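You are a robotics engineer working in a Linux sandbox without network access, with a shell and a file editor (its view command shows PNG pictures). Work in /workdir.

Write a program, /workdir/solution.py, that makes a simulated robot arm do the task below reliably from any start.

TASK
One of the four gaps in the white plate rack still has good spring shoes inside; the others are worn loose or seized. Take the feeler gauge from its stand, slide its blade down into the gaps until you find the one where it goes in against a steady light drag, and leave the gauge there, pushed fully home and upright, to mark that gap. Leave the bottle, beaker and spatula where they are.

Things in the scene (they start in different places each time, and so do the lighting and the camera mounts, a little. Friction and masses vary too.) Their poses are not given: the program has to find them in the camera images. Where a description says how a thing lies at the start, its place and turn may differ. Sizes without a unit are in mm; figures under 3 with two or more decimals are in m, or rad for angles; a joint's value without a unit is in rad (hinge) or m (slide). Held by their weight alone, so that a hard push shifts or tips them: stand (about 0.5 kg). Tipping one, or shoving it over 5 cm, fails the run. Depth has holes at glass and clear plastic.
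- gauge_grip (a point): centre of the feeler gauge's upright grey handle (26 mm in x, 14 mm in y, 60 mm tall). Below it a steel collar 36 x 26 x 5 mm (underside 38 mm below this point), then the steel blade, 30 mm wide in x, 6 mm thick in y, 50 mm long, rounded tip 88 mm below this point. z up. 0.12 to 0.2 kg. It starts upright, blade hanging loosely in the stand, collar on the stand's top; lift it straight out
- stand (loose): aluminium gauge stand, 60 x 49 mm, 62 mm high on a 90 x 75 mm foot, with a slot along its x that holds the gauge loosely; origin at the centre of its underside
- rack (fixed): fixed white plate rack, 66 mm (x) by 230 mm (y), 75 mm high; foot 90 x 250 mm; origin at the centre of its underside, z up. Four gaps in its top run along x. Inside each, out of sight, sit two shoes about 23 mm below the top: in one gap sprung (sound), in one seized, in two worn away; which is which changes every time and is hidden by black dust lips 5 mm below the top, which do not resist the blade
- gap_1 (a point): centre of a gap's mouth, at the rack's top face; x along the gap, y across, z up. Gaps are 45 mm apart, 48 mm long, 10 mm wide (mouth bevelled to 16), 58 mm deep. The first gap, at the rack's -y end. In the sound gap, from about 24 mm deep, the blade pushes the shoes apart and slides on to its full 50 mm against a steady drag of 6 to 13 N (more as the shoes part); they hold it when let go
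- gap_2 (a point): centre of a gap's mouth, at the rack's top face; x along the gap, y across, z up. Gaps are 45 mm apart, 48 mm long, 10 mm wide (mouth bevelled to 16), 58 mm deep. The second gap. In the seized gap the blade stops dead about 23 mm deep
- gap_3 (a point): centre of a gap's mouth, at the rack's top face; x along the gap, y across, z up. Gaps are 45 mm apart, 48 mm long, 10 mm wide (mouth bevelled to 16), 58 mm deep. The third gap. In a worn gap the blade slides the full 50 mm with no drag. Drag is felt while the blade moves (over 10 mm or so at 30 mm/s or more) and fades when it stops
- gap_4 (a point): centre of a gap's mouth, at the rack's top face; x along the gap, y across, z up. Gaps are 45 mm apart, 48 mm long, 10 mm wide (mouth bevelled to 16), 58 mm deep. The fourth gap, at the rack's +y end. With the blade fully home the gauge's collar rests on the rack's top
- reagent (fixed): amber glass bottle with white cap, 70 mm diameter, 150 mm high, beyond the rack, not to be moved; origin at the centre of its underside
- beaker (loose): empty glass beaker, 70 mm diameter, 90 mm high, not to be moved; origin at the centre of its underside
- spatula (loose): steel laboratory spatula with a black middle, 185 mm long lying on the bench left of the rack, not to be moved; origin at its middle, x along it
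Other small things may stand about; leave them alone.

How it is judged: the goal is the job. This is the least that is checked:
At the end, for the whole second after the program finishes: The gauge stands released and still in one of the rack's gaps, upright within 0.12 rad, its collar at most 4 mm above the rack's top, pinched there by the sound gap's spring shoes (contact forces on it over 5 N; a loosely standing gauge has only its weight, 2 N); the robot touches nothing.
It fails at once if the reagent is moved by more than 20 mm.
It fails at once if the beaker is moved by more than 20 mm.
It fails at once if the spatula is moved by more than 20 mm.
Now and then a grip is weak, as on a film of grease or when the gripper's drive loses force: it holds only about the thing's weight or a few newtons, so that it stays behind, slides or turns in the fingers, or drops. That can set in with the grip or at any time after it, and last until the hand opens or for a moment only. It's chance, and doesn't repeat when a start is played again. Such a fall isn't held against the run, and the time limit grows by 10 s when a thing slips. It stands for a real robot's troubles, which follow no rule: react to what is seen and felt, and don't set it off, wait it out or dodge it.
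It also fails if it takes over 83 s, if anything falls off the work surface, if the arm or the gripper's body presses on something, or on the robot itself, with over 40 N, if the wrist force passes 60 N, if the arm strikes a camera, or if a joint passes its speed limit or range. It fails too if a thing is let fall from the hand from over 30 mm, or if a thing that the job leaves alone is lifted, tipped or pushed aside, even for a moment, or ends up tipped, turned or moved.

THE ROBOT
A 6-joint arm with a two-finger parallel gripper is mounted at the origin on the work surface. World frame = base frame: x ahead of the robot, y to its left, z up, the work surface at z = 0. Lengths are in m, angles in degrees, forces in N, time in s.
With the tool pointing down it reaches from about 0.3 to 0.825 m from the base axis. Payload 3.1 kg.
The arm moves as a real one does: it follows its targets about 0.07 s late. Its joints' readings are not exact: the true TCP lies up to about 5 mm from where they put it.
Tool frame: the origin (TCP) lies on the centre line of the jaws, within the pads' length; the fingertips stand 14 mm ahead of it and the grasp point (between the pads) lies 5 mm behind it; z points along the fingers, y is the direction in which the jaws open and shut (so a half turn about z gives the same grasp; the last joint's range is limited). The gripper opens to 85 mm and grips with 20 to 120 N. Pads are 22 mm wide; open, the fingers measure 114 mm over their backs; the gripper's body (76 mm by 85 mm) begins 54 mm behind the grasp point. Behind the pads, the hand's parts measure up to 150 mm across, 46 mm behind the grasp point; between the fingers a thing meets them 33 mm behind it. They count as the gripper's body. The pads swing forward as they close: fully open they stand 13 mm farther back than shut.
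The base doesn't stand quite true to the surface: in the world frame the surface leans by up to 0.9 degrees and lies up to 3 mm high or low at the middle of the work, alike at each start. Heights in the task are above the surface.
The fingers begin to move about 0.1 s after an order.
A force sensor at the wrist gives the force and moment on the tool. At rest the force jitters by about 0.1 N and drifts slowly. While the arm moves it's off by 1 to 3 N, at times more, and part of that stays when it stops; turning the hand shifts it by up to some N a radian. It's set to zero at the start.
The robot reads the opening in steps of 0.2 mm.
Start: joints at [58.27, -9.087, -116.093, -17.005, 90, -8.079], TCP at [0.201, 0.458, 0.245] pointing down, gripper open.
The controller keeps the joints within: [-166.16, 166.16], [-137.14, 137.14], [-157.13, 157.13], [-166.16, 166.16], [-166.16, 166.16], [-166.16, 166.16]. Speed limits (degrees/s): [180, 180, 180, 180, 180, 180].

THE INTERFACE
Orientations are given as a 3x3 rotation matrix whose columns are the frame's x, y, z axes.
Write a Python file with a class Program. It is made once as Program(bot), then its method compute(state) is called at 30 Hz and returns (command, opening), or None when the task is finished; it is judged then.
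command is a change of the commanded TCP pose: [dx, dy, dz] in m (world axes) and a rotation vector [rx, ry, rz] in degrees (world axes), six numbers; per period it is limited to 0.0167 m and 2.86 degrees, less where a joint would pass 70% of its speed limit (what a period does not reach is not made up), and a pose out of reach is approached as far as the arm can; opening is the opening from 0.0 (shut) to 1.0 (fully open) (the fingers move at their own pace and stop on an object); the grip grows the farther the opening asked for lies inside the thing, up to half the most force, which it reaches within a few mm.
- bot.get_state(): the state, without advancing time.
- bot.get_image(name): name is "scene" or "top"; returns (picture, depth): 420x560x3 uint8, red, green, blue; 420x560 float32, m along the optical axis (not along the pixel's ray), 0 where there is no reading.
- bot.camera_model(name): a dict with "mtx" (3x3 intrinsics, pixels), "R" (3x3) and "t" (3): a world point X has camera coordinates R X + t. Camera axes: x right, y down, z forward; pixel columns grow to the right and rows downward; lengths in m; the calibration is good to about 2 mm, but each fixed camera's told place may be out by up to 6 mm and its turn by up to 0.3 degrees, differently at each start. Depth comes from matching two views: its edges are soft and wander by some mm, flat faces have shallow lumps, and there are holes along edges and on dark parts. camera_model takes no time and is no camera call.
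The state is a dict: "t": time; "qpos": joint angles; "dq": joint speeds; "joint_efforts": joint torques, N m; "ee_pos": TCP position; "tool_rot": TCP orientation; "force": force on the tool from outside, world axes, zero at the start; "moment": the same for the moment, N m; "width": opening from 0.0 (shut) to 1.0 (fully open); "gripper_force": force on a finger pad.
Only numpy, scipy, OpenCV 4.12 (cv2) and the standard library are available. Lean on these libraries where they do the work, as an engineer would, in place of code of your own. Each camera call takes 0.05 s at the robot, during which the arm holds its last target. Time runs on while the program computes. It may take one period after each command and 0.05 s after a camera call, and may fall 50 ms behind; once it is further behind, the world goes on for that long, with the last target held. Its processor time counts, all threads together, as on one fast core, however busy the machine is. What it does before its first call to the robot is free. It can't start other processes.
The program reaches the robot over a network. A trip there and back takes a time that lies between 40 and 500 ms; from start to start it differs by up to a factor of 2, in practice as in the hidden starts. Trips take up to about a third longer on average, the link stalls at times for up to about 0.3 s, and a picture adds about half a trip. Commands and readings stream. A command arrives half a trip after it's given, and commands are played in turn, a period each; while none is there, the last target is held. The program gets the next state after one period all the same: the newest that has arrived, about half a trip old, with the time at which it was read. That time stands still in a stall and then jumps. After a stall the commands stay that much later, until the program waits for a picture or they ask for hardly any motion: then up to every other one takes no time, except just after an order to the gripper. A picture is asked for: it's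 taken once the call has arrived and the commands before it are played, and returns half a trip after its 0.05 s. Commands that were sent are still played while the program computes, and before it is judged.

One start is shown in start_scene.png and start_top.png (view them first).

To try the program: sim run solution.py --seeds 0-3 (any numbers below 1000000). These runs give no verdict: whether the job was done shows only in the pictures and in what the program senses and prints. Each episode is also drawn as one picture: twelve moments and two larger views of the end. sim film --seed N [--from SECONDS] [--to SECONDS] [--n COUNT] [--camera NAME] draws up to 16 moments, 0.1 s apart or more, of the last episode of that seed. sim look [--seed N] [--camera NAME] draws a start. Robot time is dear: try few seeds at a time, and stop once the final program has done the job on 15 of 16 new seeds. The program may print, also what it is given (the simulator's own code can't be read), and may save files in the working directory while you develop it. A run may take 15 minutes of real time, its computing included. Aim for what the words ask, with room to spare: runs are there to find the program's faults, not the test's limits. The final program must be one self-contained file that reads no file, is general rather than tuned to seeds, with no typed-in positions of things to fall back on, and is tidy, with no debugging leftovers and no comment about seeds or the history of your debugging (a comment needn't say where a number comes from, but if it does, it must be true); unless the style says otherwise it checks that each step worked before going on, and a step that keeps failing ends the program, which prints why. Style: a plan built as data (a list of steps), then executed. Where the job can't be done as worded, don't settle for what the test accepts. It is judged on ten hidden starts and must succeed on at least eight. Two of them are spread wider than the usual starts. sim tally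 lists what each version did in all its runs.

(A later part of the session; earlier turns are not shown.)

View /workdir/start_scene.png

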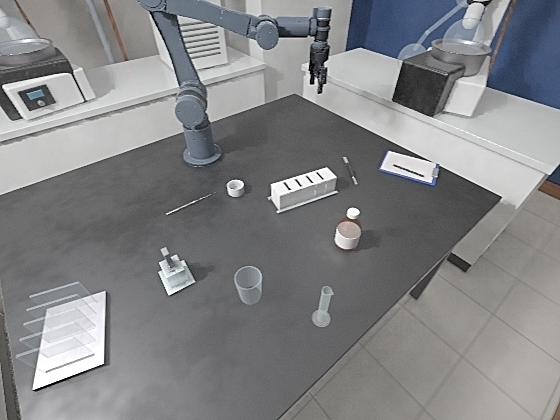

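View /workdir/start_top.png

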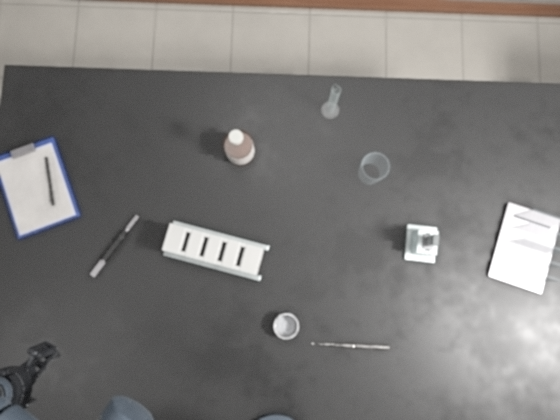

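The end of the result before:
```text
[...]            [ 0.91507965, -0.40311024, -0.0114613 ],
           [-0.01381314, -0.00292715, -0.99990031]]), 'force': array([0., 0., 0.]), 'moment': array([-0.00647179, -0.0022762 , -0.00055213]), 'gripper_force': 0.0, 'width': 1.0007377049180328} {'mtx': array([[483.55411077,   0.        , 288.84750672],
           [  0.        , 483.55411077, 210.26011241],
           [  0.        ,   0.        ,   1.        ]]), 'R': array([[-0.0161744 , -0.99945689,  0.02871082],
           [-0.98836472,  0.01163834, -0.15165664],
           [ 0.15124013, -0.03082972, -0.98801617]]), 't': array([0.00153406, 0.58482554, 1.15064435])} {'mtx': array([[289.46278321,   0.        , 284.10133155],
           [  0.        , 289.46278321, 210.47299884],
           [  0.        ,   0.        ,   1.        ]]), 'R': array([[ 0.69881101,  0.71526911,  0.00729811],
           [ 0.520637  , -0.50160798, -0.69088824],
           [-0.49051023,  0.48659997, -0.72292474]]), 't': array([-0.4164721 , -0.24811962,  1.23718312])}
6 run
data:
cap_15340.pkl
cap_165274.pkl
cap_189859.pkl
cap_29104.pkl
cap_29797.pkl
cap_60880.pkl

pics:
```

```bash
cd /workdir; cat > v.py <<'E'
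import numpy as np,pickle,glob,cv2
fs=sorted(glob.glob('data/cap_*.pkl'))
D=[pickle.load(open(f,'rb')) for f in fs]
def cloud(d,m):
    v,u=np.mgrid[:420,:560]; K=m['mtx']
    P=np.stack([(u-K[0,2])/K[0,0]*d,(v-K[1,2])/K[1,1]*d,d],-1)
    return (P-m['t'])@m['R']
for n in('top','scene'):
    ims=[d[n][0][0][...,::-1] for d in D]
    cv2.imwrite(f'pics/{n}.png',np.vstack([np.hstack(ims[:3]),np.hstack(ims[3:])]))
    ims=[]
    for d in D:
        z=cloud(d[n][0][1],d[n+'_m'])[...,2]
        c=cv2.applyColorMap(np.clip((z+.02)/.18*255,0,255).astype('u1'),cv2.COLORMAP_TURBO);c[d[n][0][1]==0]=0
        ims.append(c)
    cv2.imwrite(f'pics/{n}_z.png',np.vstack([np.hstack(ims[:3]),np.hstack(ims[3:])]))
E
python3 v.py; ls pics . 
```

View /workdir/pics/top.png

View /workdir/pics/top_z.png

View /workdir/pics/scene.png

```text
.:
cap.py
data
pics
start_scene.png
start_top.png
v.py

pics:
scene.png
scene_z.png
top.png
top_z.png
```

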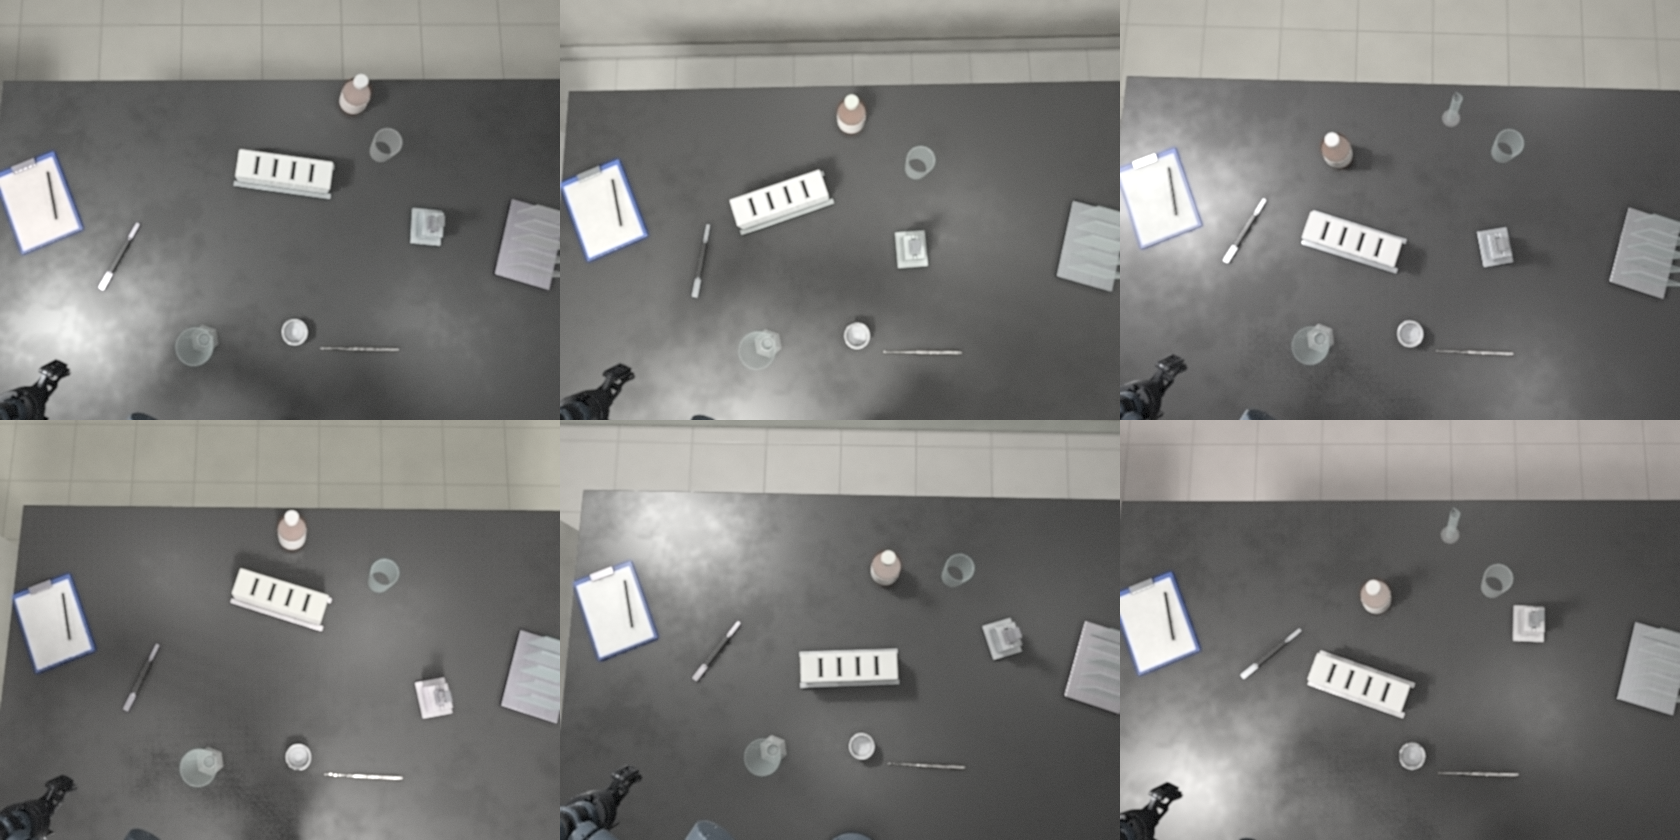

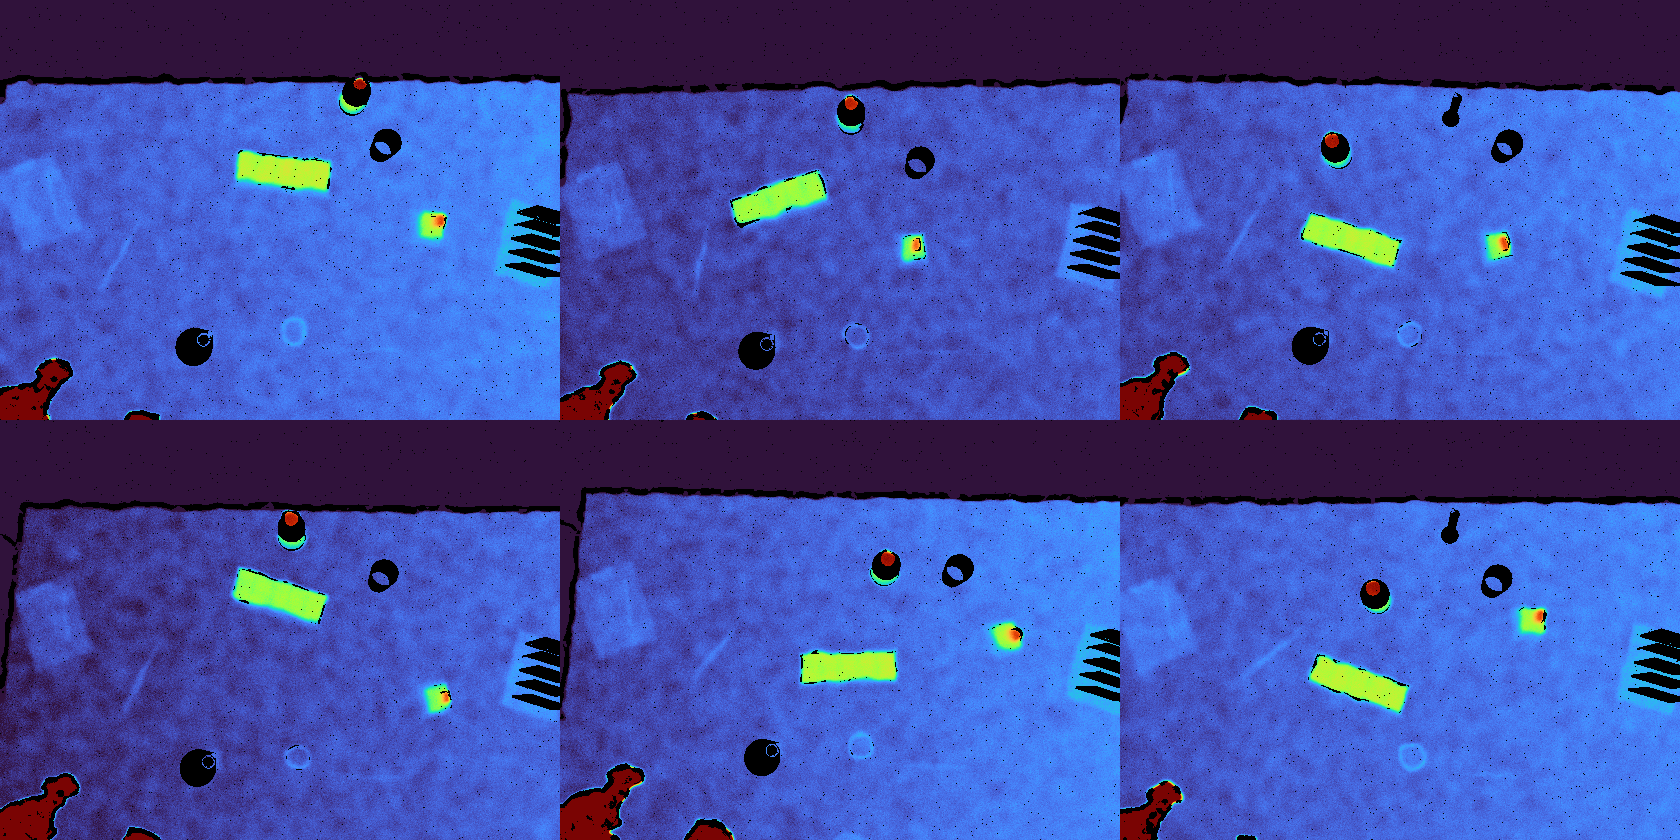

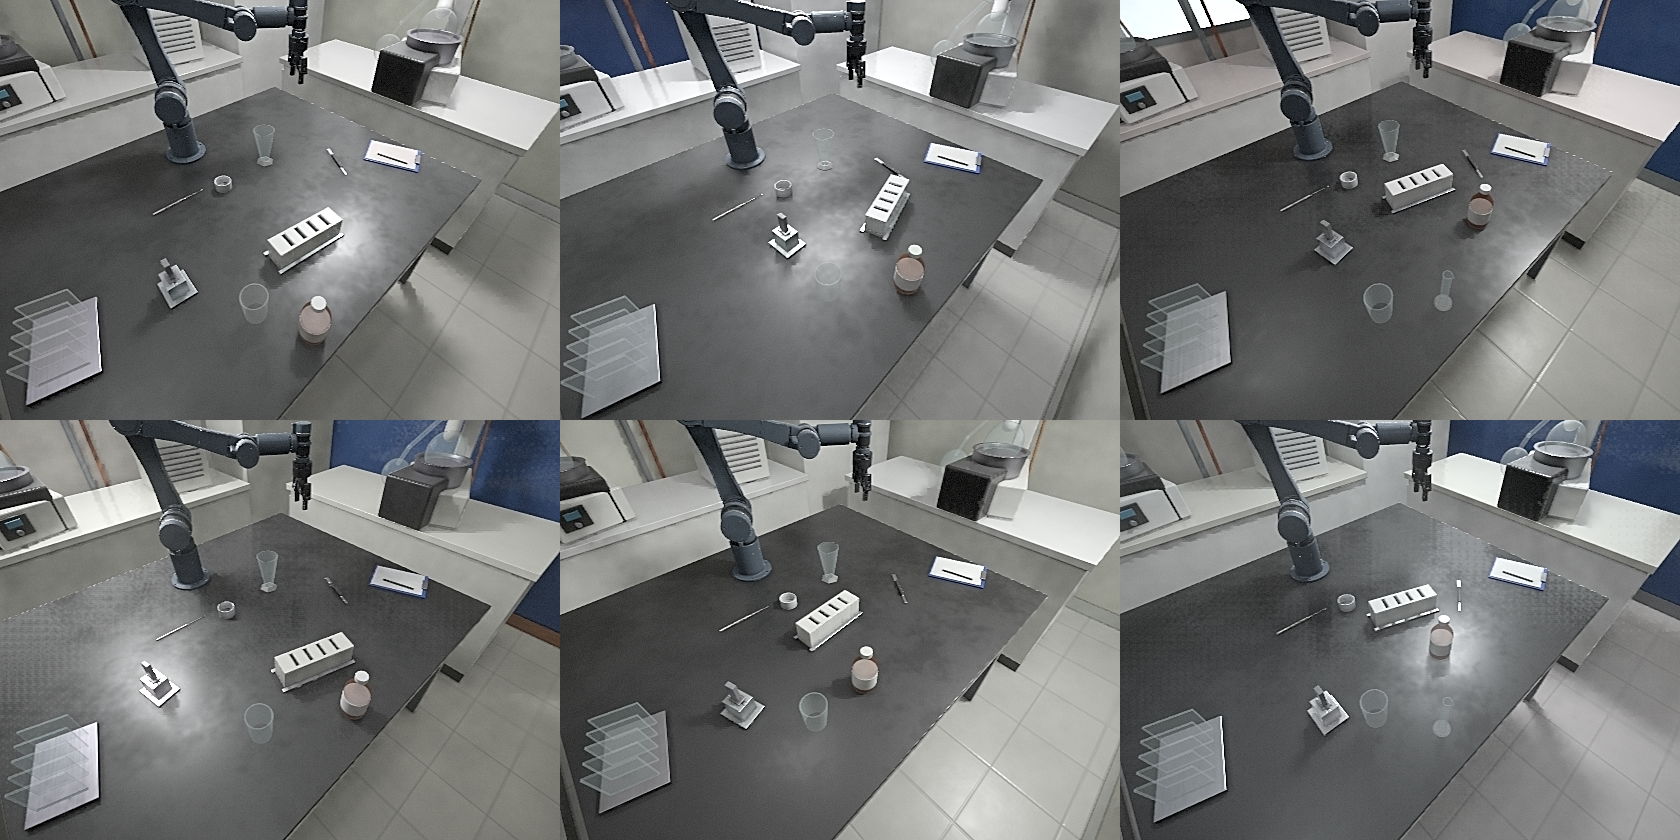

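```bash
cd /workdir; cat > v2.py <<'E'
from v import *
def proj(X,m):
    c=np.asarray(X)@m['R'].T+m['t']; p=c@m['mtx'].T; return p[...,:2]/p[...,2:]
rows=[];rows2=[]
for d in D:
    P=cloud(d['top'][0][1],d['top_m'])
    m=(P[...,2]>.11)&(P[...,2]<.15)&(P[...,1]<-.1)&(P[...,1]>-.42)&(P[...,0]<.72)&(d['top'][0][1]>0)
    c=np.median(P[m],0);c[2]=.06;print(c)
    r=[]
    for n in('top','scene'):
        u,v=proj(c,d[n+'_m']).astype(int)
        im=np.mean([a[0] for a in d[n]],0).astype('u1')[v-32:v+32,u-32:u+32,::-1]
        r.append(cv2.resize(im,None,fx=5,fy=5,interpolation=cv2.INTER_CUBIC))
        z=cloud(d[n][0][1],d[n+'_m'])[...,2]
        cc=cv2.applyColorMap(np.clip((z+.02)/.18*255,0,255).astype('u1'),cv2.COLORMAP_TURBO);cc[d[n][0][1]==0]=0
        r.append(cv2.resize(cc[v-32:v+32,u-32:u+32],None,fx=5,fy=5,interpolation=0))
    rows.append(np.vstack(r))
    print([np.std(d[n][0][0].astype(float)-d[n][1][0]) for n in('top','scene')],[np.median(abs(d[n][0][1]-d[n][1][1])) for n in('top','scene')])
cv2.imwrite('pics/z.png',np.hstack(rows))
E
python3 v2.py
```

View /workdir/pics/z.png

```text
[ 0.54505658 -0.35267161  0.06      ]
[np.float64(2.1226404132976975), np.float64(3.375667606862015)] [np.float32(0.0028567314), np.float32(0.0025399625)]
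[ 0.49753171 -0.14736787  0.06      ]
[np.float64(2.03503220859941), np.float64(3.215686439304463)] [np.float32(0.0029915571), np.float32(0.0025118291)]
[ 0.51354984 -0.22783646  0.06      ]
[np.float64(2.0558372287606037), np.float64(3.698595144594142)] [np.float32(0.0029226542), np.float32(0.0025372505)]
[ 0.43288871 -0.35064286  0.06      ]
[np.float64(2.0762167861261593), np.float64(3.3544634201078103)] [np.float32(0.0030059218), np.float32(0.0025256872)]
[ 0.56398507 -0.3694317   0.06      ]
[np.float64(2.144977341567192), np.float64(3.370259432334159)] [np.float32(0.0029020905), np.float32(0.002533406)]
[ 0.61607397 -0.30853642  0.06      ]
[np.float64(2.1755331996308156), np.float64(3.367542324252755)] [np.float32(0.0028147697), np.float32(0.0024941266)]
```

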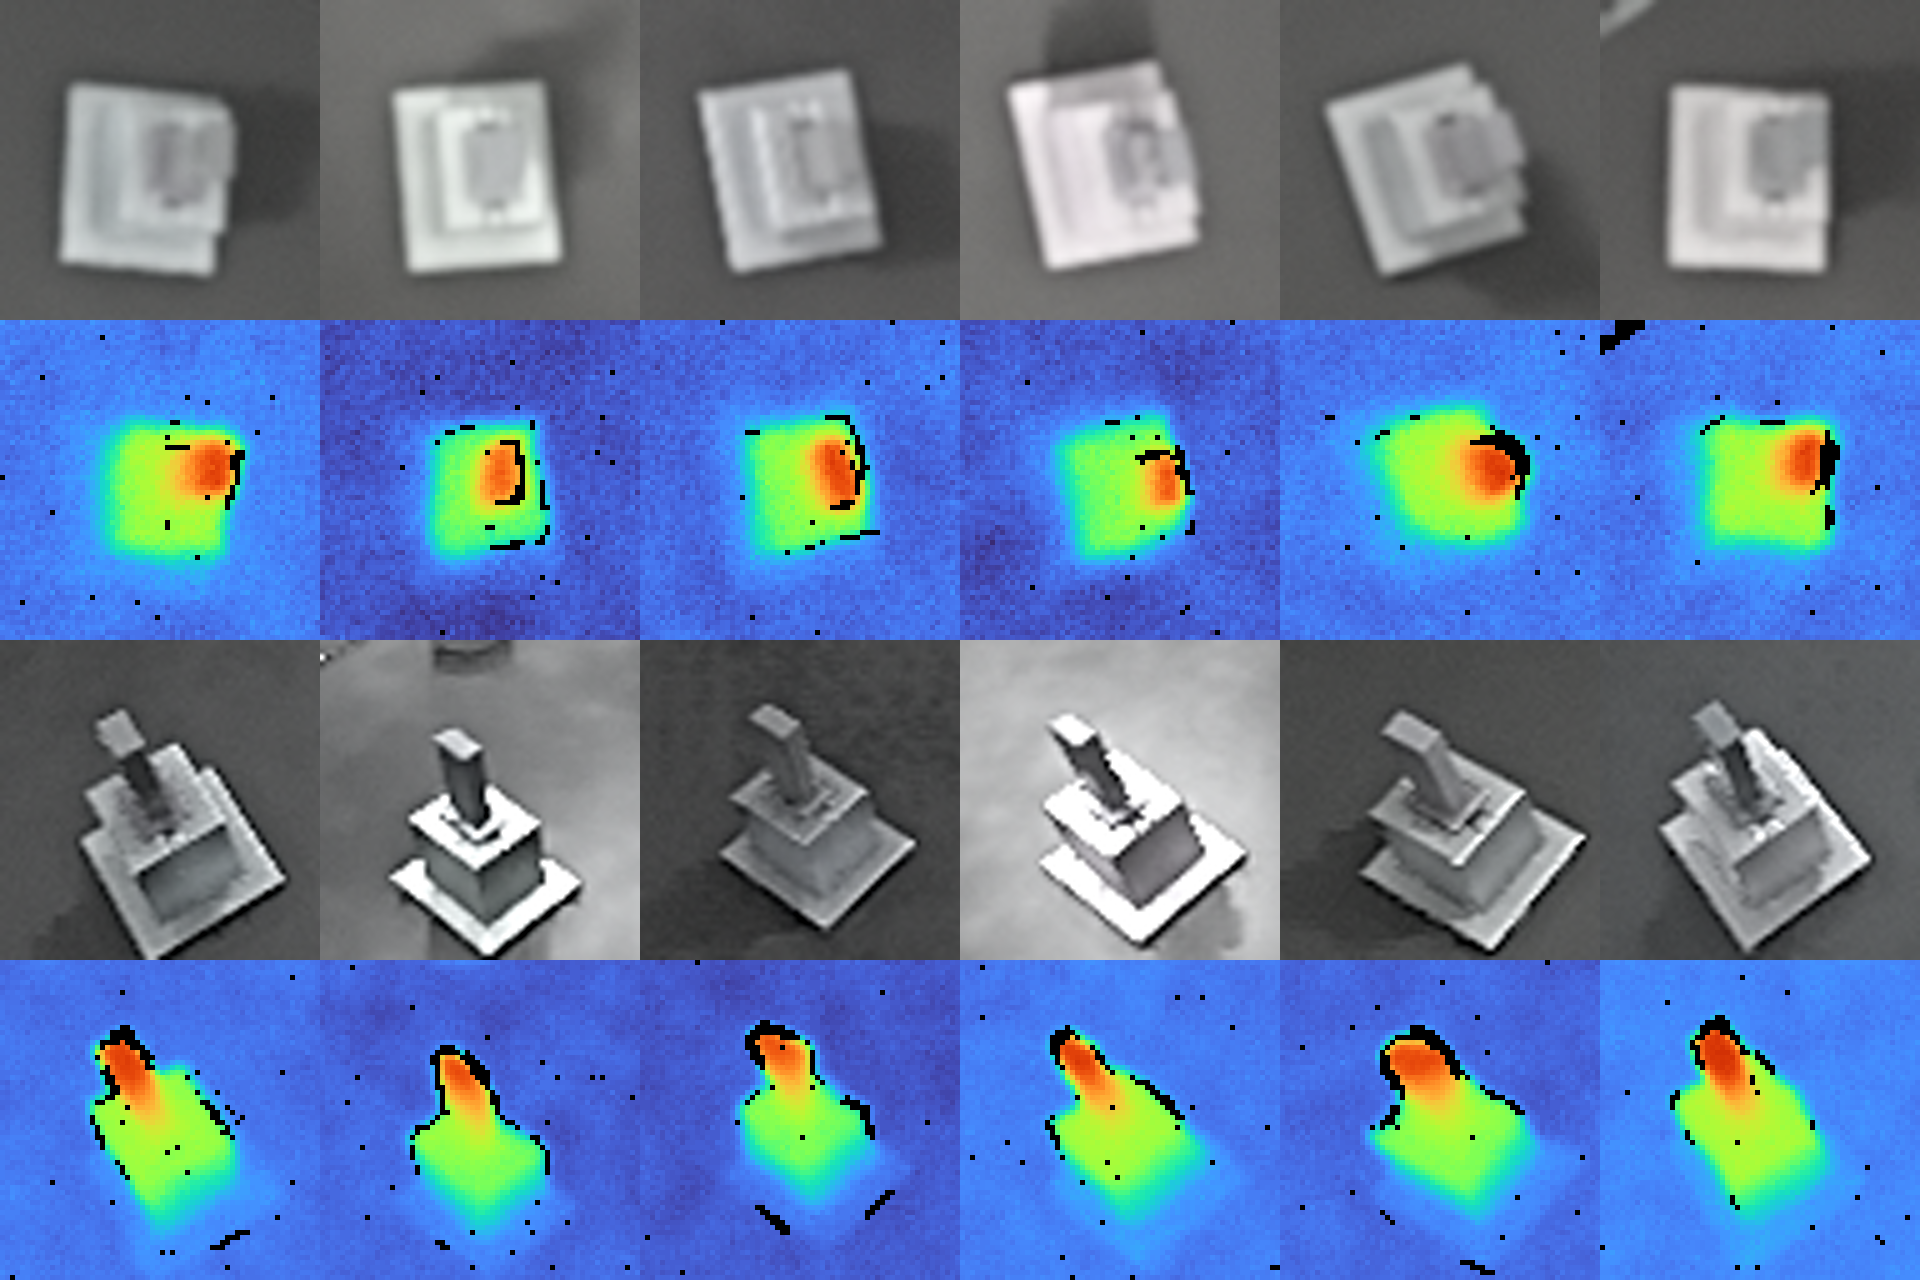

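```bash
cd /workdir; cat > per.py <<'E'
import numpy as np, cv2
from scipy import ndimage, optimize
from scipy.spatial.transform import Rotation

RACK_TOP = 0.075
GAP_PITCH = 0.045
# Boxes as (size x, size y, bottom, top) about the thing's own vertical axis.
STAND_BOXES = [(0.090, 0.075, 0.0, 0.006), (0.060, 0.049, 0.006, 0.062), (0.026, 0.014, 0.067, 0.130)]
RACK_BOXES = [(0.066, 0.230, 0.006, 0.075)]

def rot_z(a):
    return Rotation.from_rotvec([0, 0, a]).as_matrix()

class View:
    def __init__(self, picture, depth, model):
        self.K, self.R, self.t = (np.asarray(model[k], float) for k in ("mtx", "R", "t"))
        self.eye = -self.R.T @ self.t
        self.grey = cv2.cvtColor(picture, cv2.COLOR_RGB2GRAY).astype(np.float32)
        v, u = np.indices(depth.shape)
        self.rays = np.stack([u, v, np.ones_like(u)], -1) @ (np.linalg.inv(self.K).T @ self.R)
        self.points = self.eye + self.rays * depth[..., None]
        reach = np.hypot(self.points[..., 0], self.points[..., 1])
        self.valid = (depth > 0) & (reach > 0.2) & (reach < 0.9) & (self.points[..., 0] > 0.1)
        p = self.points[::3, ::3][self.valid[::3, ::3]]
        A = np.c_[p[:, :2], np.ones(len(p))]
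        self.plane = np.zeros(3)
        for band in (0.03, 0.012, 0.007, 0.006):
            near = abs(p[:, 2] - A @ self.plane) < band
            self.plane = np.linalg.lstsq(A[near], p[near, 2], rcond=None)[0]
        self.height = self.points[..., 2] - self.floor(self.points)
    def floor(self, p):
        return p[..., :2] @ self.plane[:2] + self.plane[2]
    def project(self, p):
        q = (p @ self.R.T + self.t) @ self.K.T
        return q[..., :2] / q[..., 2:]
    def lift(self, uv, h):
        r = np.c_[uv, np.ones(len(uv))] @ (np.linalg.inv(self.K).T @ self.R)
        s = (self.floor(self.eye)+h-self.eye[2])/(r[:,2]-r[:,:2]@self.plane[:2])
        return self.eye+r*s[:,None]
E
cat > t1.py <<'E'
from v import D
from per import *
np.set_printoptions(precision=2,suppress=True,linewidth=200)
for d in D:
    out=[]
    for n in('top','scene'):
        V=View(*d[n][0],d[n+'_m'])
        m=(V.valid&(abs(V.height-.075)<.012)).astype('u1')
        m=cv2.morphologyEx(m,cv2.MORPH_CLOSE,np.ones((3,3)))
        k,l,s,c=cv2.connectedComponentsWithStats(m); i=1+np.argmax(s[1:,4]); M=ndimage.binary_fill_holes(l==i)
        Mi=cv2.erode(M.astype('u1'),np.ones((3,3)))>0
        w=np.median(V.grey[M]); dark=(V.grey<.6*w)
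        k,l,s,c=cv2.connectedComponentsWithStats(dark.astype('u1'))
        g=[c[i] for i in range(1,k) if 10<s[i,4]<200 and M[int(c[i,1]),int(c[i,0])]]
        G=V.lift(np.array(g),.075);G=G[np.argsort(G[:,1])]
        print(n,np.degrees(V.plane[:2]),V.floor(np.array([.55,0,0]))*1e3,'h',np.median(V.height[Mi&V.valid])*1e3,len(G),G.mean(0)*1e3,np.linalg.norm(G[-1]-G[0])*1e3,np.degrees(np.arctan2(*(G[-1]-G[0])[:2]*[-1,1])))
E
python3 t1.py
```

```text
top [ 0.19 -0.65] 3.873677406464489 h 73.13997991668894 4 [681.87   5.08  79.25] 133.94489402629677 -9.310397986731491
scene [ 0.05 -0.81] 0.4495831186786095 h 73.99350892847102 4 [684.28   2.48  75.54] 134.28642077669406 -8.055867835615887
top [ 0.17 -0.38] -4.994015167981282 h 74.18420207163453 4 [623.44 177.43  69.05] 134.7603361699267 17.93703155775525
scene [ 0.27 -0.49] 0.37455945096369475 h 73.97315358966625 4 [631.22 163.5   74.35] 134.39752336559192 17.597733175682194
top [ 0.4  -0.66] 0.85180839784995 h 73.56532163190244 4 [522.28 129.91  74.17] 134.8522277052973 -16.56818112371863
scene [ 0.21 -0.38] -2.6116397563424325 h 73.7556365048745 4 [514.4  132.    71.38] 134.42014626455656 -17.870387731014954
top [ 0.08 -0.71] -5.72273327678329 h 73.58335292438267 4 [681.95  32.96  69.06] 135.01038699365276 -16.916487621133307
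scene [ 0.08 -0.61] 4.613853725505007 h 74.07153964957998 4 [682.29  32.77  79.45] 134.12184525062844 -15.813230007103401
top [ 0.16 -0.87] 2.095598907686352 h 72.87158088481853 4 [483.87  16.41  76.66] 134.90024764189627 3.0726990684831663
scene [ 0.25 -0.78] -2.106088379097981 h 74.23217900883988 4 [484.09  17.86  72.36] 134.14568399558624 3.7749660081636685
top [ 0.18 -0.61] 3.1994393907204466 h 74.01892904822974 4 [468.48 110.29  76.77] 134.49546050827882 -19.386415956601134
scene [-0.05 -0.46] 8.229911890646118 h 73.98963890400897 4 [463.09 106.74  82.44] 134.43869888182198 -19.205717443048016
```

```bash
cd /workdir; cat >> per.py <<'E'

    def outline(self, boxes, R, origin):
        """Visible edges of a body made of boxes: body-frame samples, image normals, edge numbers."""
        eye = R.T @ (self.eye - origin)
        lo = np.array([[-x / 2, -y / 2, a] for x, y, a, b in boxes])
        hi = np.array([[x / 2, y / 2, b] for x, y, a, b in boxes])
        starts, spans = [], []
        for l, h in zip(lo, hi):
            for axis in range(3):
                for corner in np.ndindex(2, 2):
                    starts.append(np.where(np.insert(corner, axis, 0), h, l))
                    spans.append((h - l) * np.eye(3)[axis])
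        counts = [int(np.linalg.norm(s) / 0.004) for s in spans]
        ids = np.repeat(np.arange(len(spans)), counts)
        along = np.concatenate([(np.arange(n) + 0.5) / max(n, 1) for n in counts])
        span = np.array(spans)[ids]
        p = np.array(starts)[ids] + span * along[:, None]
        ray = eye - p
        a, b = (lo[:, None] + 1e-4 - p) / ray, (hi[:, None] - 1e-4 - p) / ray
        hidden = (np.maximum(np.minimum(a, b).max(-1), 0) < np.maximum(a, b).min(-1)).any(0)
        p, span, ids = p[~hidden], span[~hidden], ids[~hidden]
        d = self.project((p + 0.01 * span) @ R.T + origin) - self.project(p @ R.T + origin)
        normals = d[:, ::-1] * [1, -1] / np.linalg.norm(d, axis=1, keepdims=True)
        return p, normals, ids

    def gradient(self, blur):
        g=np.log(self.grey+20)
        return [ndimage.gaussian_filter(g, blur, order=o) for o in ((0, 1), (1, 0))]

    def edge_score(self, grad, outline, R, origins):
        p, normals, ids = outline
        uv = self.project(p @ R.T + np.atleast_2d(origins)[:, None]).astype(np.float32)
        across = sum(cv2.remap(g, uv, None, cv2.INTER_CUBIC) * normals[:, i] for i, g in enumerate(grad))
        member = ids[:, None] == np.unique(ids)
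        return np.abs(across @ member).sum(1)/len(p)

    def on_floor(self, xy):
        xy=np.atleast_2d(xy)
        return np.c_[xy, self.floor(xy)]

def fit_upright(V, boxes, xy, yaws, span=0.012):
    g=V.gradient(1.0)
    o=np.arange(-span,span+1e-6,0.002)
    grid=V.on_floor(xy+np.stack(np.meshgrid(o,o),-1).reshape(-1,2))
    best=[]
    for yaw in yaws:
        R=rot_z(yaw); s=V.edge_score(g,V.outline(boxes,R,V.on_floor(xy)[0]),R,grid)
        best.append((s.max(),*grid[s.argmax(),:2],yaw))
    s,*x=max(best)
    ol=V.outline(boxes,rot_z(x[2]),V.on_floor(x[:2])[0])
    r=optimize.minimize(lambda q:-V.edge_score(g,ol,rot_z(q[2]),V.on_floor(q[:2]))[0],x,method='Nelder-Mead',options=dict(initial_simplex=x+np.vstack([np.zeros(3),np.diag([.002,.002,.04])]),xatol=2e-4,fatol=1e-3))
    return r.x,-r.fun,np.array(best)[:,0]

def stand_guess(V):
    m=(V.valid&(V.height>.045)).astype('u1')
    m=cv2.morphologyEx(m,cv2.MORPH_CLOSE,np.ones((3,3)))
    k,l,s,c=cv2.connectedComponentsWithStats(m)
    out=[]
    for i in range(1,k):
        M=(l==i)&V.valid
        if M.sum()<150: continue
        h=V.height[M];p=V.points[M]
        size=cv2.minAreaRect(p[:,:2].astype('f4'))[1]
        if .11<np.percentile(h,98)<.14 and max(size)<.1 and np.mean(abs(h-.062)<.012)>.3: out.append(np.median(p[h>.1,:2],0))
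    return out
E
cat > t2.py <<'E'
from v import D
from per import *
import time
np.set_printoptions(precision=2,suppress=True,linewidth=200)
ims=[]
for d in D:
    r=[]
    for n in('top','scene'):
        t=time.time()
        V=View(*d[n][0],d[n+'_m'])
        g=stand_guess(V)
        x,s,b=fit_upright(V,STAND_BOXES,g[0],np.radians(np.arange(-90,90,6)))
        print(n,len(g),g[0]*1e3,x[:2]*1e3,np.degrees(x[2]),s,b.max(),np.roll(b,15-b.argmax())[[0,1,-1]].max(),time.time()-t)
        o=V.on_floor(x[:2])[0];R=rot_z(x[2]);p=V.project(V.outline(STAND_BOXES,R,o)[0]@R.T+o)
        u,v=V.project(o+[0,0,.06]).astype(int)
        im=cv2.resize(d[n][0][0][v-32:v+32,u-32:u+32,::-1],None,fx=5,fy=5,interpolation=cv2.INTER_CUBIC)
        for q in p: cv2.circle(im,tuple(((q-[u-32,v-32]+.5)*5).astype(int)),1,(0,0,255),-1)
        r.append(im)
    ims.append(np.vstack(r))
cv2.imwrite('pics/z.png',np.hstack(ims))
E
python3 t2.py
```

View /workdir/pics/z.png

```text
top 1 [ 545.12 -352.66] [ 543.99 -354.68] -5.586083488255796 0.11128968479762721 0.1093587565731831 0.07343841280576059 0.15421199798583984
Traceback (most recent call last):
  File "/workdir/t2.py", line 12, in <module>
    x,s,b=fit_upright(V,STAND_BOXES,g[0],np.radians(np.arange(-90,90,6)))
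                                    ~^^^
IndexError: list index out of range
```

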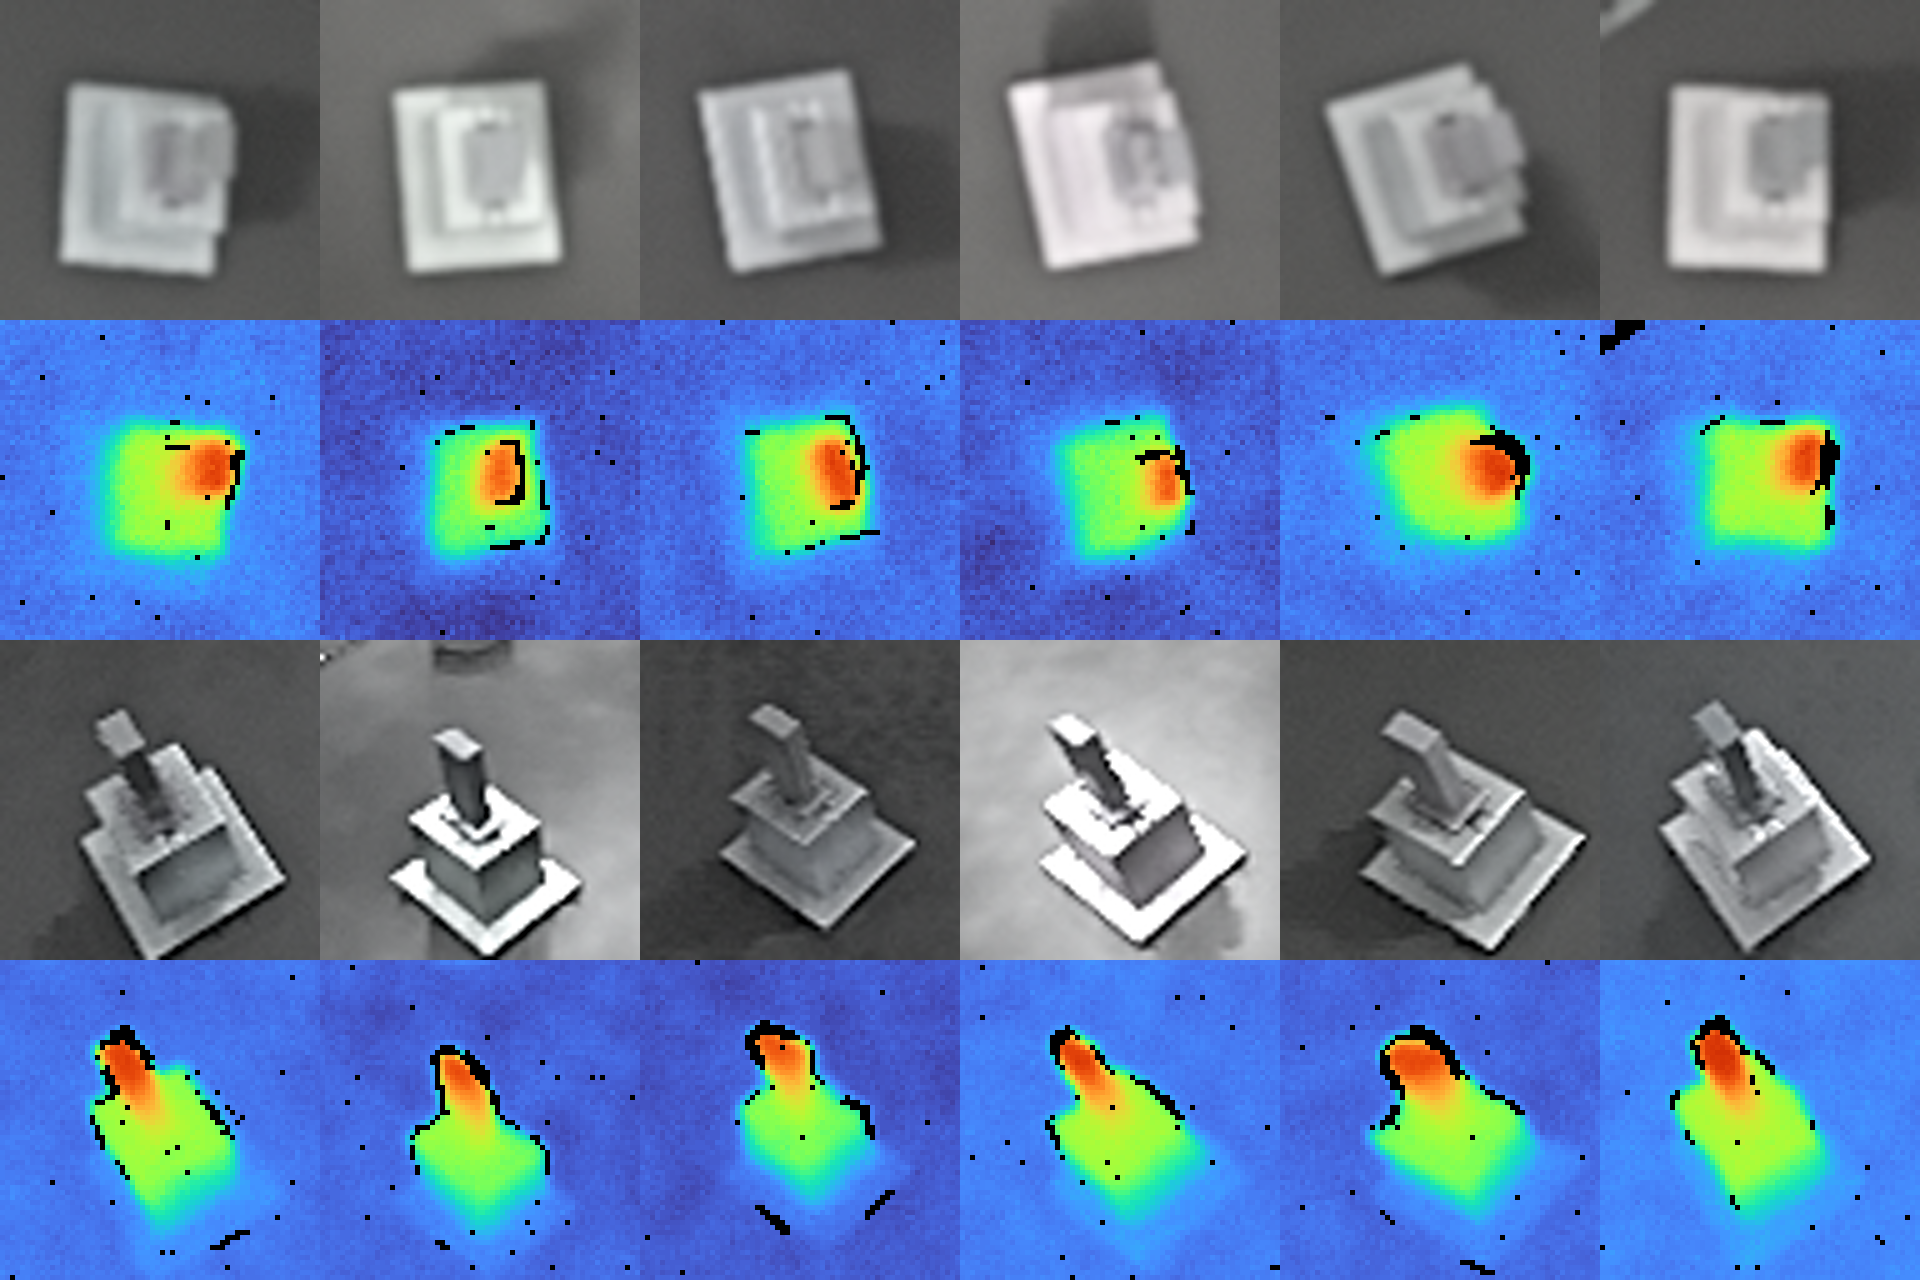

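```bash
cd /workdir; sed -i "s/g=stand_guess(V)/g=stand_guess(V) if n=='top' else [x[:2]]/; s/-90,90,6)))/-90,90,6)),.012 if n=='top' else .024)/" t2.py; python3 t2.py
```

View /workdir/pics/z.png

```text
top 1 [ 545.12 -352.66] [ 543.99 -354.68] -5.586083488255796 0.11128968479762721 0.1093587565731831 0.07343841280576059 0.16136837005615234
scene 1 [ 543.99 -354.68] [ 545.7  -358.94] -6.052808499523643 0.24326859537830156 0.24004415051461833 0.19229354922541952 0.3925774097442627
top 1 [ 497.2  -146.88] [ 496.17 -151.53] 2.73162429840134 0.10313071180078338 0.0964722934448737 0.07359737237293419 0.15375518798828125
scene 1 [ 496.17 -151.53] [ 500.71 -159.64] 2.953537618267308 0.2930496687569593 0.27879442090256706 0.21212716038597734 0.3818089962005615
top 1 [ 513.34 -227.71] [ 514.39 -230.03] 10.842461174566065 0.11045774940802477 0.10835838897329189 0.07149808420753385 0.15321588516235352
scene 1 [ 514.39 -230.03] [ 503.81 -226.87] 10.357247541491724 0.20362118707687665 0.19209233689492386 0.14811127464223828 0.3883357048034668
top 1 [ 432.77 -350.9 ] [ 435.72 -355.61] 10.552686707151421 0.10218163777378787 0.09785861878393082 0.06803154923604943 0.14939665794372559
scene 1 [ 435.72 -355.61] [ 434.04 -355.31] 10.882803865846757 0.20637210513283272 0.20264339250983165 0.15351124026234805 0.3925461769104004
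top 1 [ 563.71 -368.94] [ 567.47 -373.62] 18.011519379511792 0.11042635229662927 0.10910921332162705 0.07369348644421479 0.1553800106048584
scene 1 [ 567.47 -373.62] [ 566.04 -368.74] 17.779434790353843 0.21878667480730699 0.20983765881087443 0.1645730783215741 0.39243459701538086
top 1 [ 616.12 -308.52] [ 617.38 -310.76] -2.4964588837736112 0.11644351850649816 0.11256357477961498 0.07525896145577098 0.15063023567199707
scene 1 [ 617.38 -310.76] [ 609.73 -313.64] -2.7223446026670675 0.2352105532522933 0.21122747183845136 0.16272224983124164 0.40706443786621094
```

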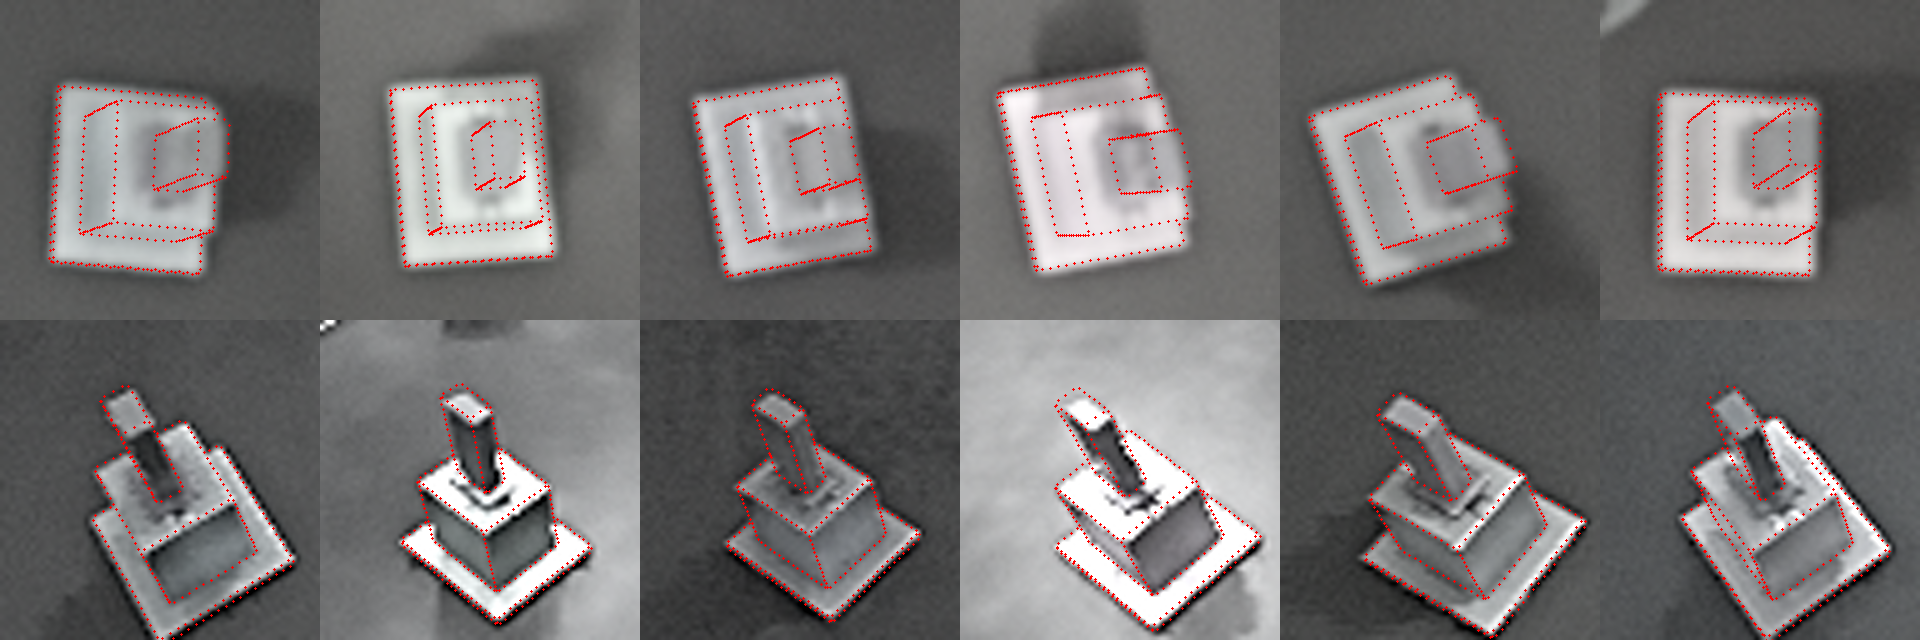

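```bash
cd /workdir; cat > exp_tail.py <<'E'

def gaps(V):
    m=(V.valid&(abs(V.height-.075)<.012)).astype('u1')
    m=cv2.morphologyEx(m,cv2.MORPH_CLOSE,np.ones((3,3)))
    k,l,s,c=cv2.connectedComponentsWithStats(m); i=1+np.argmax(s[1:,4]); M=ndimage.binary_fill_holes(l==i)
    w=np.median(V.grey[M]); dark=(V.grey<.6*w)
    k,l,s,c=cv2.connectedComponentsWithStats(dark.astype('u1'))
    g=[c[i] for i in range(1,k) if 10<s[i,4]<200 and M[int(c[i,1]),int(c[i,0])]]
    G=V.lift(np.array(g),.075);return G[np.argsort(G[:,1])]
import pickle
DT=1/30
def down(y): return rot_z(y)@np.diag([1,-1,-1.])
class Program:
    def __init__(s,bot):
        s.bot=bot; s.s=bot.get_state(); s.p=s.s['ee_pos'].copy(); s.R=s.s['tool_rot'].copy(); s.o=1.; s.log=[];s.ims=[]; s.tag=''; s.g=s.run()
    def compute(s,st):
        s.s=st; p,R=s.p.copy(),s.R.copy()
        try: next(s.g)
        except StopIteration:
            pickle.dump((s.log,s.ims,s.info),open(f'data/exp_{s.k}.pkl','wb')); print(s.k); return None
        s.log.append(dict(st,cmd=s.p.copy(),cR=s.R.copy(),tag=s.tag,o=s.o))
        return np.r_[s.p-p,Rotation.from_matrix(s.R@R.T).as_rotvec(degrees=True)],s.o
    def move(s,p,R=None,v=.3):
        p0,R0=s.p.copy(),s.R.copy(); R=R0 if R is None else R
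        w=Rotation.from_matrix(R@R0.T).as_rotvec()
        n=int(max(np.linalg.norm(p-p0)/v,np.linalg.norm(w)/.8,.3)*30)
        for i in range(1,n+1):
            a=.5-.5*np.cos(np.pi*i/n); s.p=p0+a*(p-p0); s.R=Rotation.from_rotvec(w*a).as_matrix()@R0; yield
    def wait(s,t):
        for i in range(int(t*30)): yield
    def snap(s):
        s.ims.append((s.tag,s.s,{n:(*s.bot.get_image(n),s.bot.camera_model(n)) for n in('top','scene')}))
    def touch(s,d,dist,v,F):
        yield from s.wait(.6)
        f0=s.s['force'].copy()
        for i in range(int(dist/v*30)):
            s.p=s.p+d*v/30; yield
            if np.linalg.norm(s.s['force']-f0)>F: break
        p=s.s['ee_pos'].copy()
        yield from s.wait(.8)
        return p
    def run(s):
        s.snap(); T,S=[View(*s.ims[0][2][n]) for n in('top','scene')]
        s.k=int(abs(T.t[0])*1e7)
        a=fit_upright(T,STAND_BOXES,stand_guess(T)[0],np.radians(np.arange(-90,90,6)))[0]
        b=fit_upright(S,STAND_BOXES,a[:2],[a[2]],.024)[0]
        st=(T.on_floor(a[:2])[0]+S.on_floor(b[:2])[0])/2; yaw=(a[2]+b[2])/2
        G=(gaps(T)+gaps(S))/2; y=G[3]-G[0]; y[2]=0;y/=np.linalg.norm(y); ry=np.arctan2(-y[0],y[1]); Z=np.array([0,0,1.])
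        s.info=dict(st=st,yaw=yaw,G=G,ry=ry,a=a,b=b)
        s.tag='go'; s.o=.6
        yield from s.move(st+Z*.2,down(yaw)); yield from s.wait(.7)
        e=s.p-s.s['ee_pos']; print('sag',e,Rotation.from_matrix(s.R@s.s['tool_rot'].T).as_rotvec(degrees=True))
        yield from s.move(st+Z*.105+e,v=.1); yield from s.wait(.6); s.snap()
        s.tag='close'
        for i in range(30): s.o=.6*(1-i/29); yield
        yield from s.wait(1)
        s.tag='lift'; yield from s.move(s.p+Z*.1,v=.1); yield from s.wait(.7); s.snap()
        s.tag='carry'; c=G[0]+y*.0225
        yield from s.move(c+Z*.125+e,down(ry),v=.2); yield from s.wait(.7); s.snap()
        yield from s.move(c+Z*.103+e,v=.05)
        s.tag='top'; p=yield from s.touch(-Z,.025,.004,3)
        z0=p[2]+e[2]
        s.tag='up'; yield from s.move(s.p+Z*.008)
        for g in G[:4]:
            s.tag='over';q=g+e;q[2]=z0+.005
            yield from s.move(q,v=.1)
            s.tag='in'; yield from s.touch(-Z,.02,.008,5)
            if s.p[2]<z0-.013:
                if not hasattr(s,'done'):
                    s.done=1;q=s.p.copy()
                    s.tag='y+'; yield from s.touch(y,.01,.004,3)
                    s.tag='y-'; yield from s.move(q); yield from s.touch(-y,.01,.004,3)
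                    yield from s.move(q)
                s.tag='shoe'; yield from s.touch(-Z,.014,.006,14)
                if s.p[2]<z0-.0275 and s.s['force'][2]<12:
                    s.tag='drag'; yield from s.touch(-Z,.017,.035,25)
            s.tag='out';q=s.p.copy();q[2]=z0+.005; yield from s.move(q,v=.05)
E
cat per.py exp_tail.py > exp.py; sim run exp.py --seeds 0-1
cat > pl.py <<'E'
import pickle,sys,numpy as np
import matplotlib; matplotlib.use('Agg'); import matplotlib.pyplot as plt
E
python3 pl.py
```

```text
seed 0: ran (70.13 s, 0.28 s of it while the program computed)
  peaks (forces smoothed over 0.04 s; joint_speed as a share of its limit): {'wrist_N': 23.26, 'joint_speed': 0.37}
  printed:
    sag [ 0.00087961 -0.00078143 -0.00529548] [0.29879157 0.74359384 0.08397043]
    60880
seed 1: ran (68.86 s, 0.28 s of it while the program computed)
  peaks (forces smoothed over 0.04 s; joint_speed as a share of its limit): {'wrist_N': 13.63, 'joint_speed': 0.39}
  printed:
    sag [-0.00048698 -0.00217971 -0.00509707] [0.15438586 0.76629342 0.01799456]
    165274
seed 0 drawn, picture: /workdir/pics/film_8_0.png
seed 1 drawn, picture: /workdir/pics/film_8_1.png
2 run
Traceback (most recent call last):
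  File "/workdir/pl.py", line 2, in <module>
    import matplotlib; matplotlib.use('Agg'); import matplotlib.pyplot as plt
    ^^^^^^^^^^^^^^^^^
ModuleNotFoundError: No module named 'matplotlib'
```

View /workdir/pics/film_8_0.png

```bash
cd /workdir; cat > pl.py <<'E'
import pickle,sys,numpy as np
from per import *
np.set_printoptions(precision=1,suppress=True,linewidth=200,floatmode='fixed')
log,ims,info=pickle.load(open(sys.argv[1],'rb'))
R=rot_z(info['ry']);o=info['G'][0]
st=int(sys.argv[2]);a,b=float(sys.argv[3]),float(sys.argv[4])
for l in log[::st]:
    if a<=l['t']<=b: print('%.2f'%l['t'],l['tag'],(l['cmd']-o)@R*1e3,(l['ee_pos']-o)@R*1e3,'F',l['force']@R,'M',l['moment']@R*10,'%.1f %.0f'%(l['width']*85,l['gripper_force']))
E
python3 pl.py data/exp_60880.pkl 6 0 70
```

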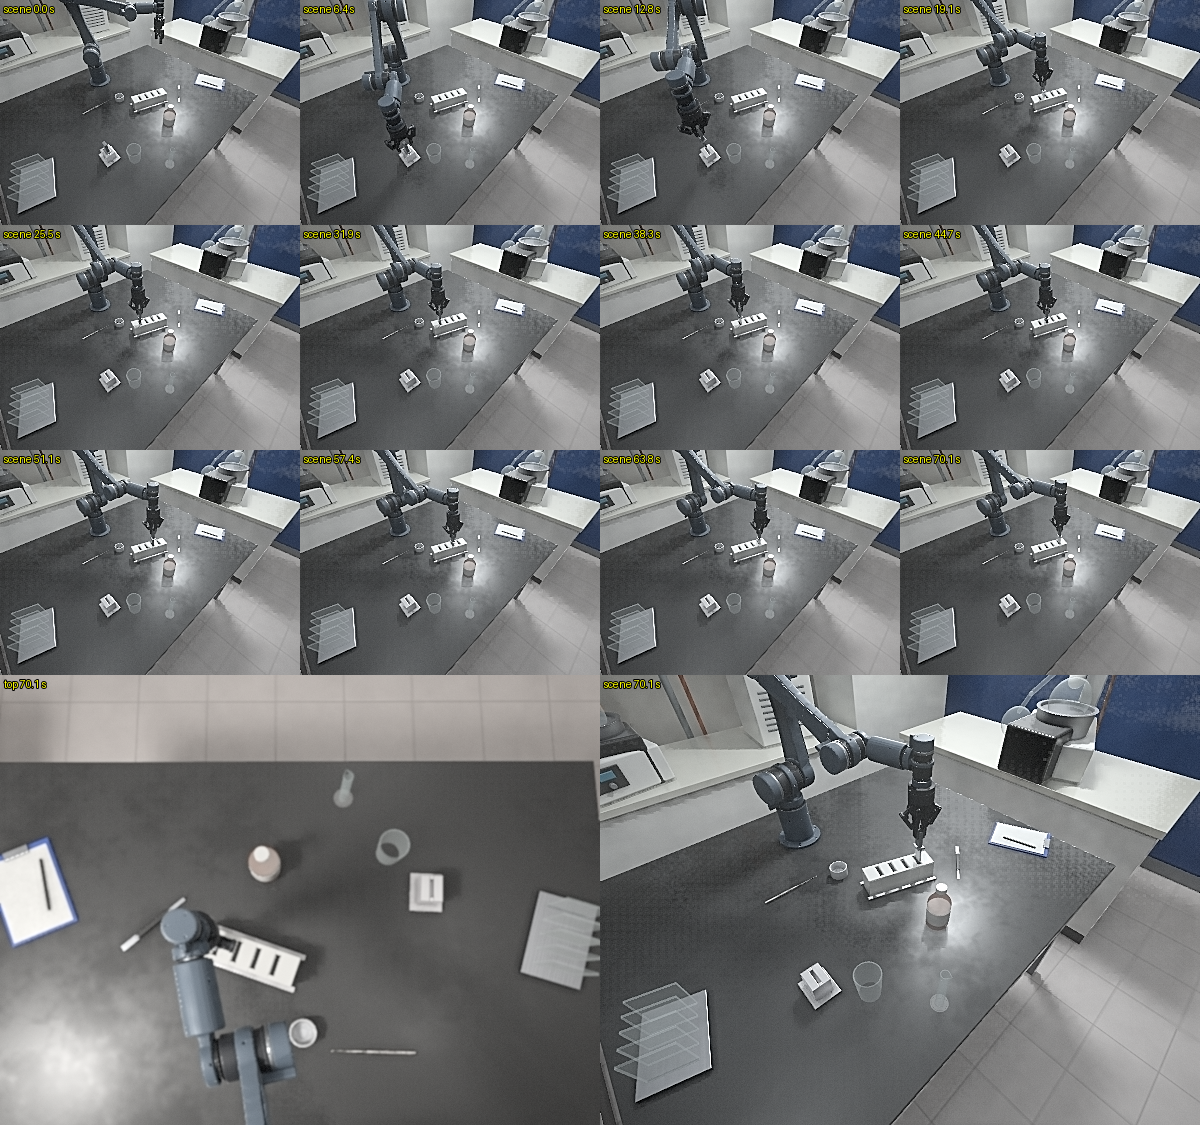

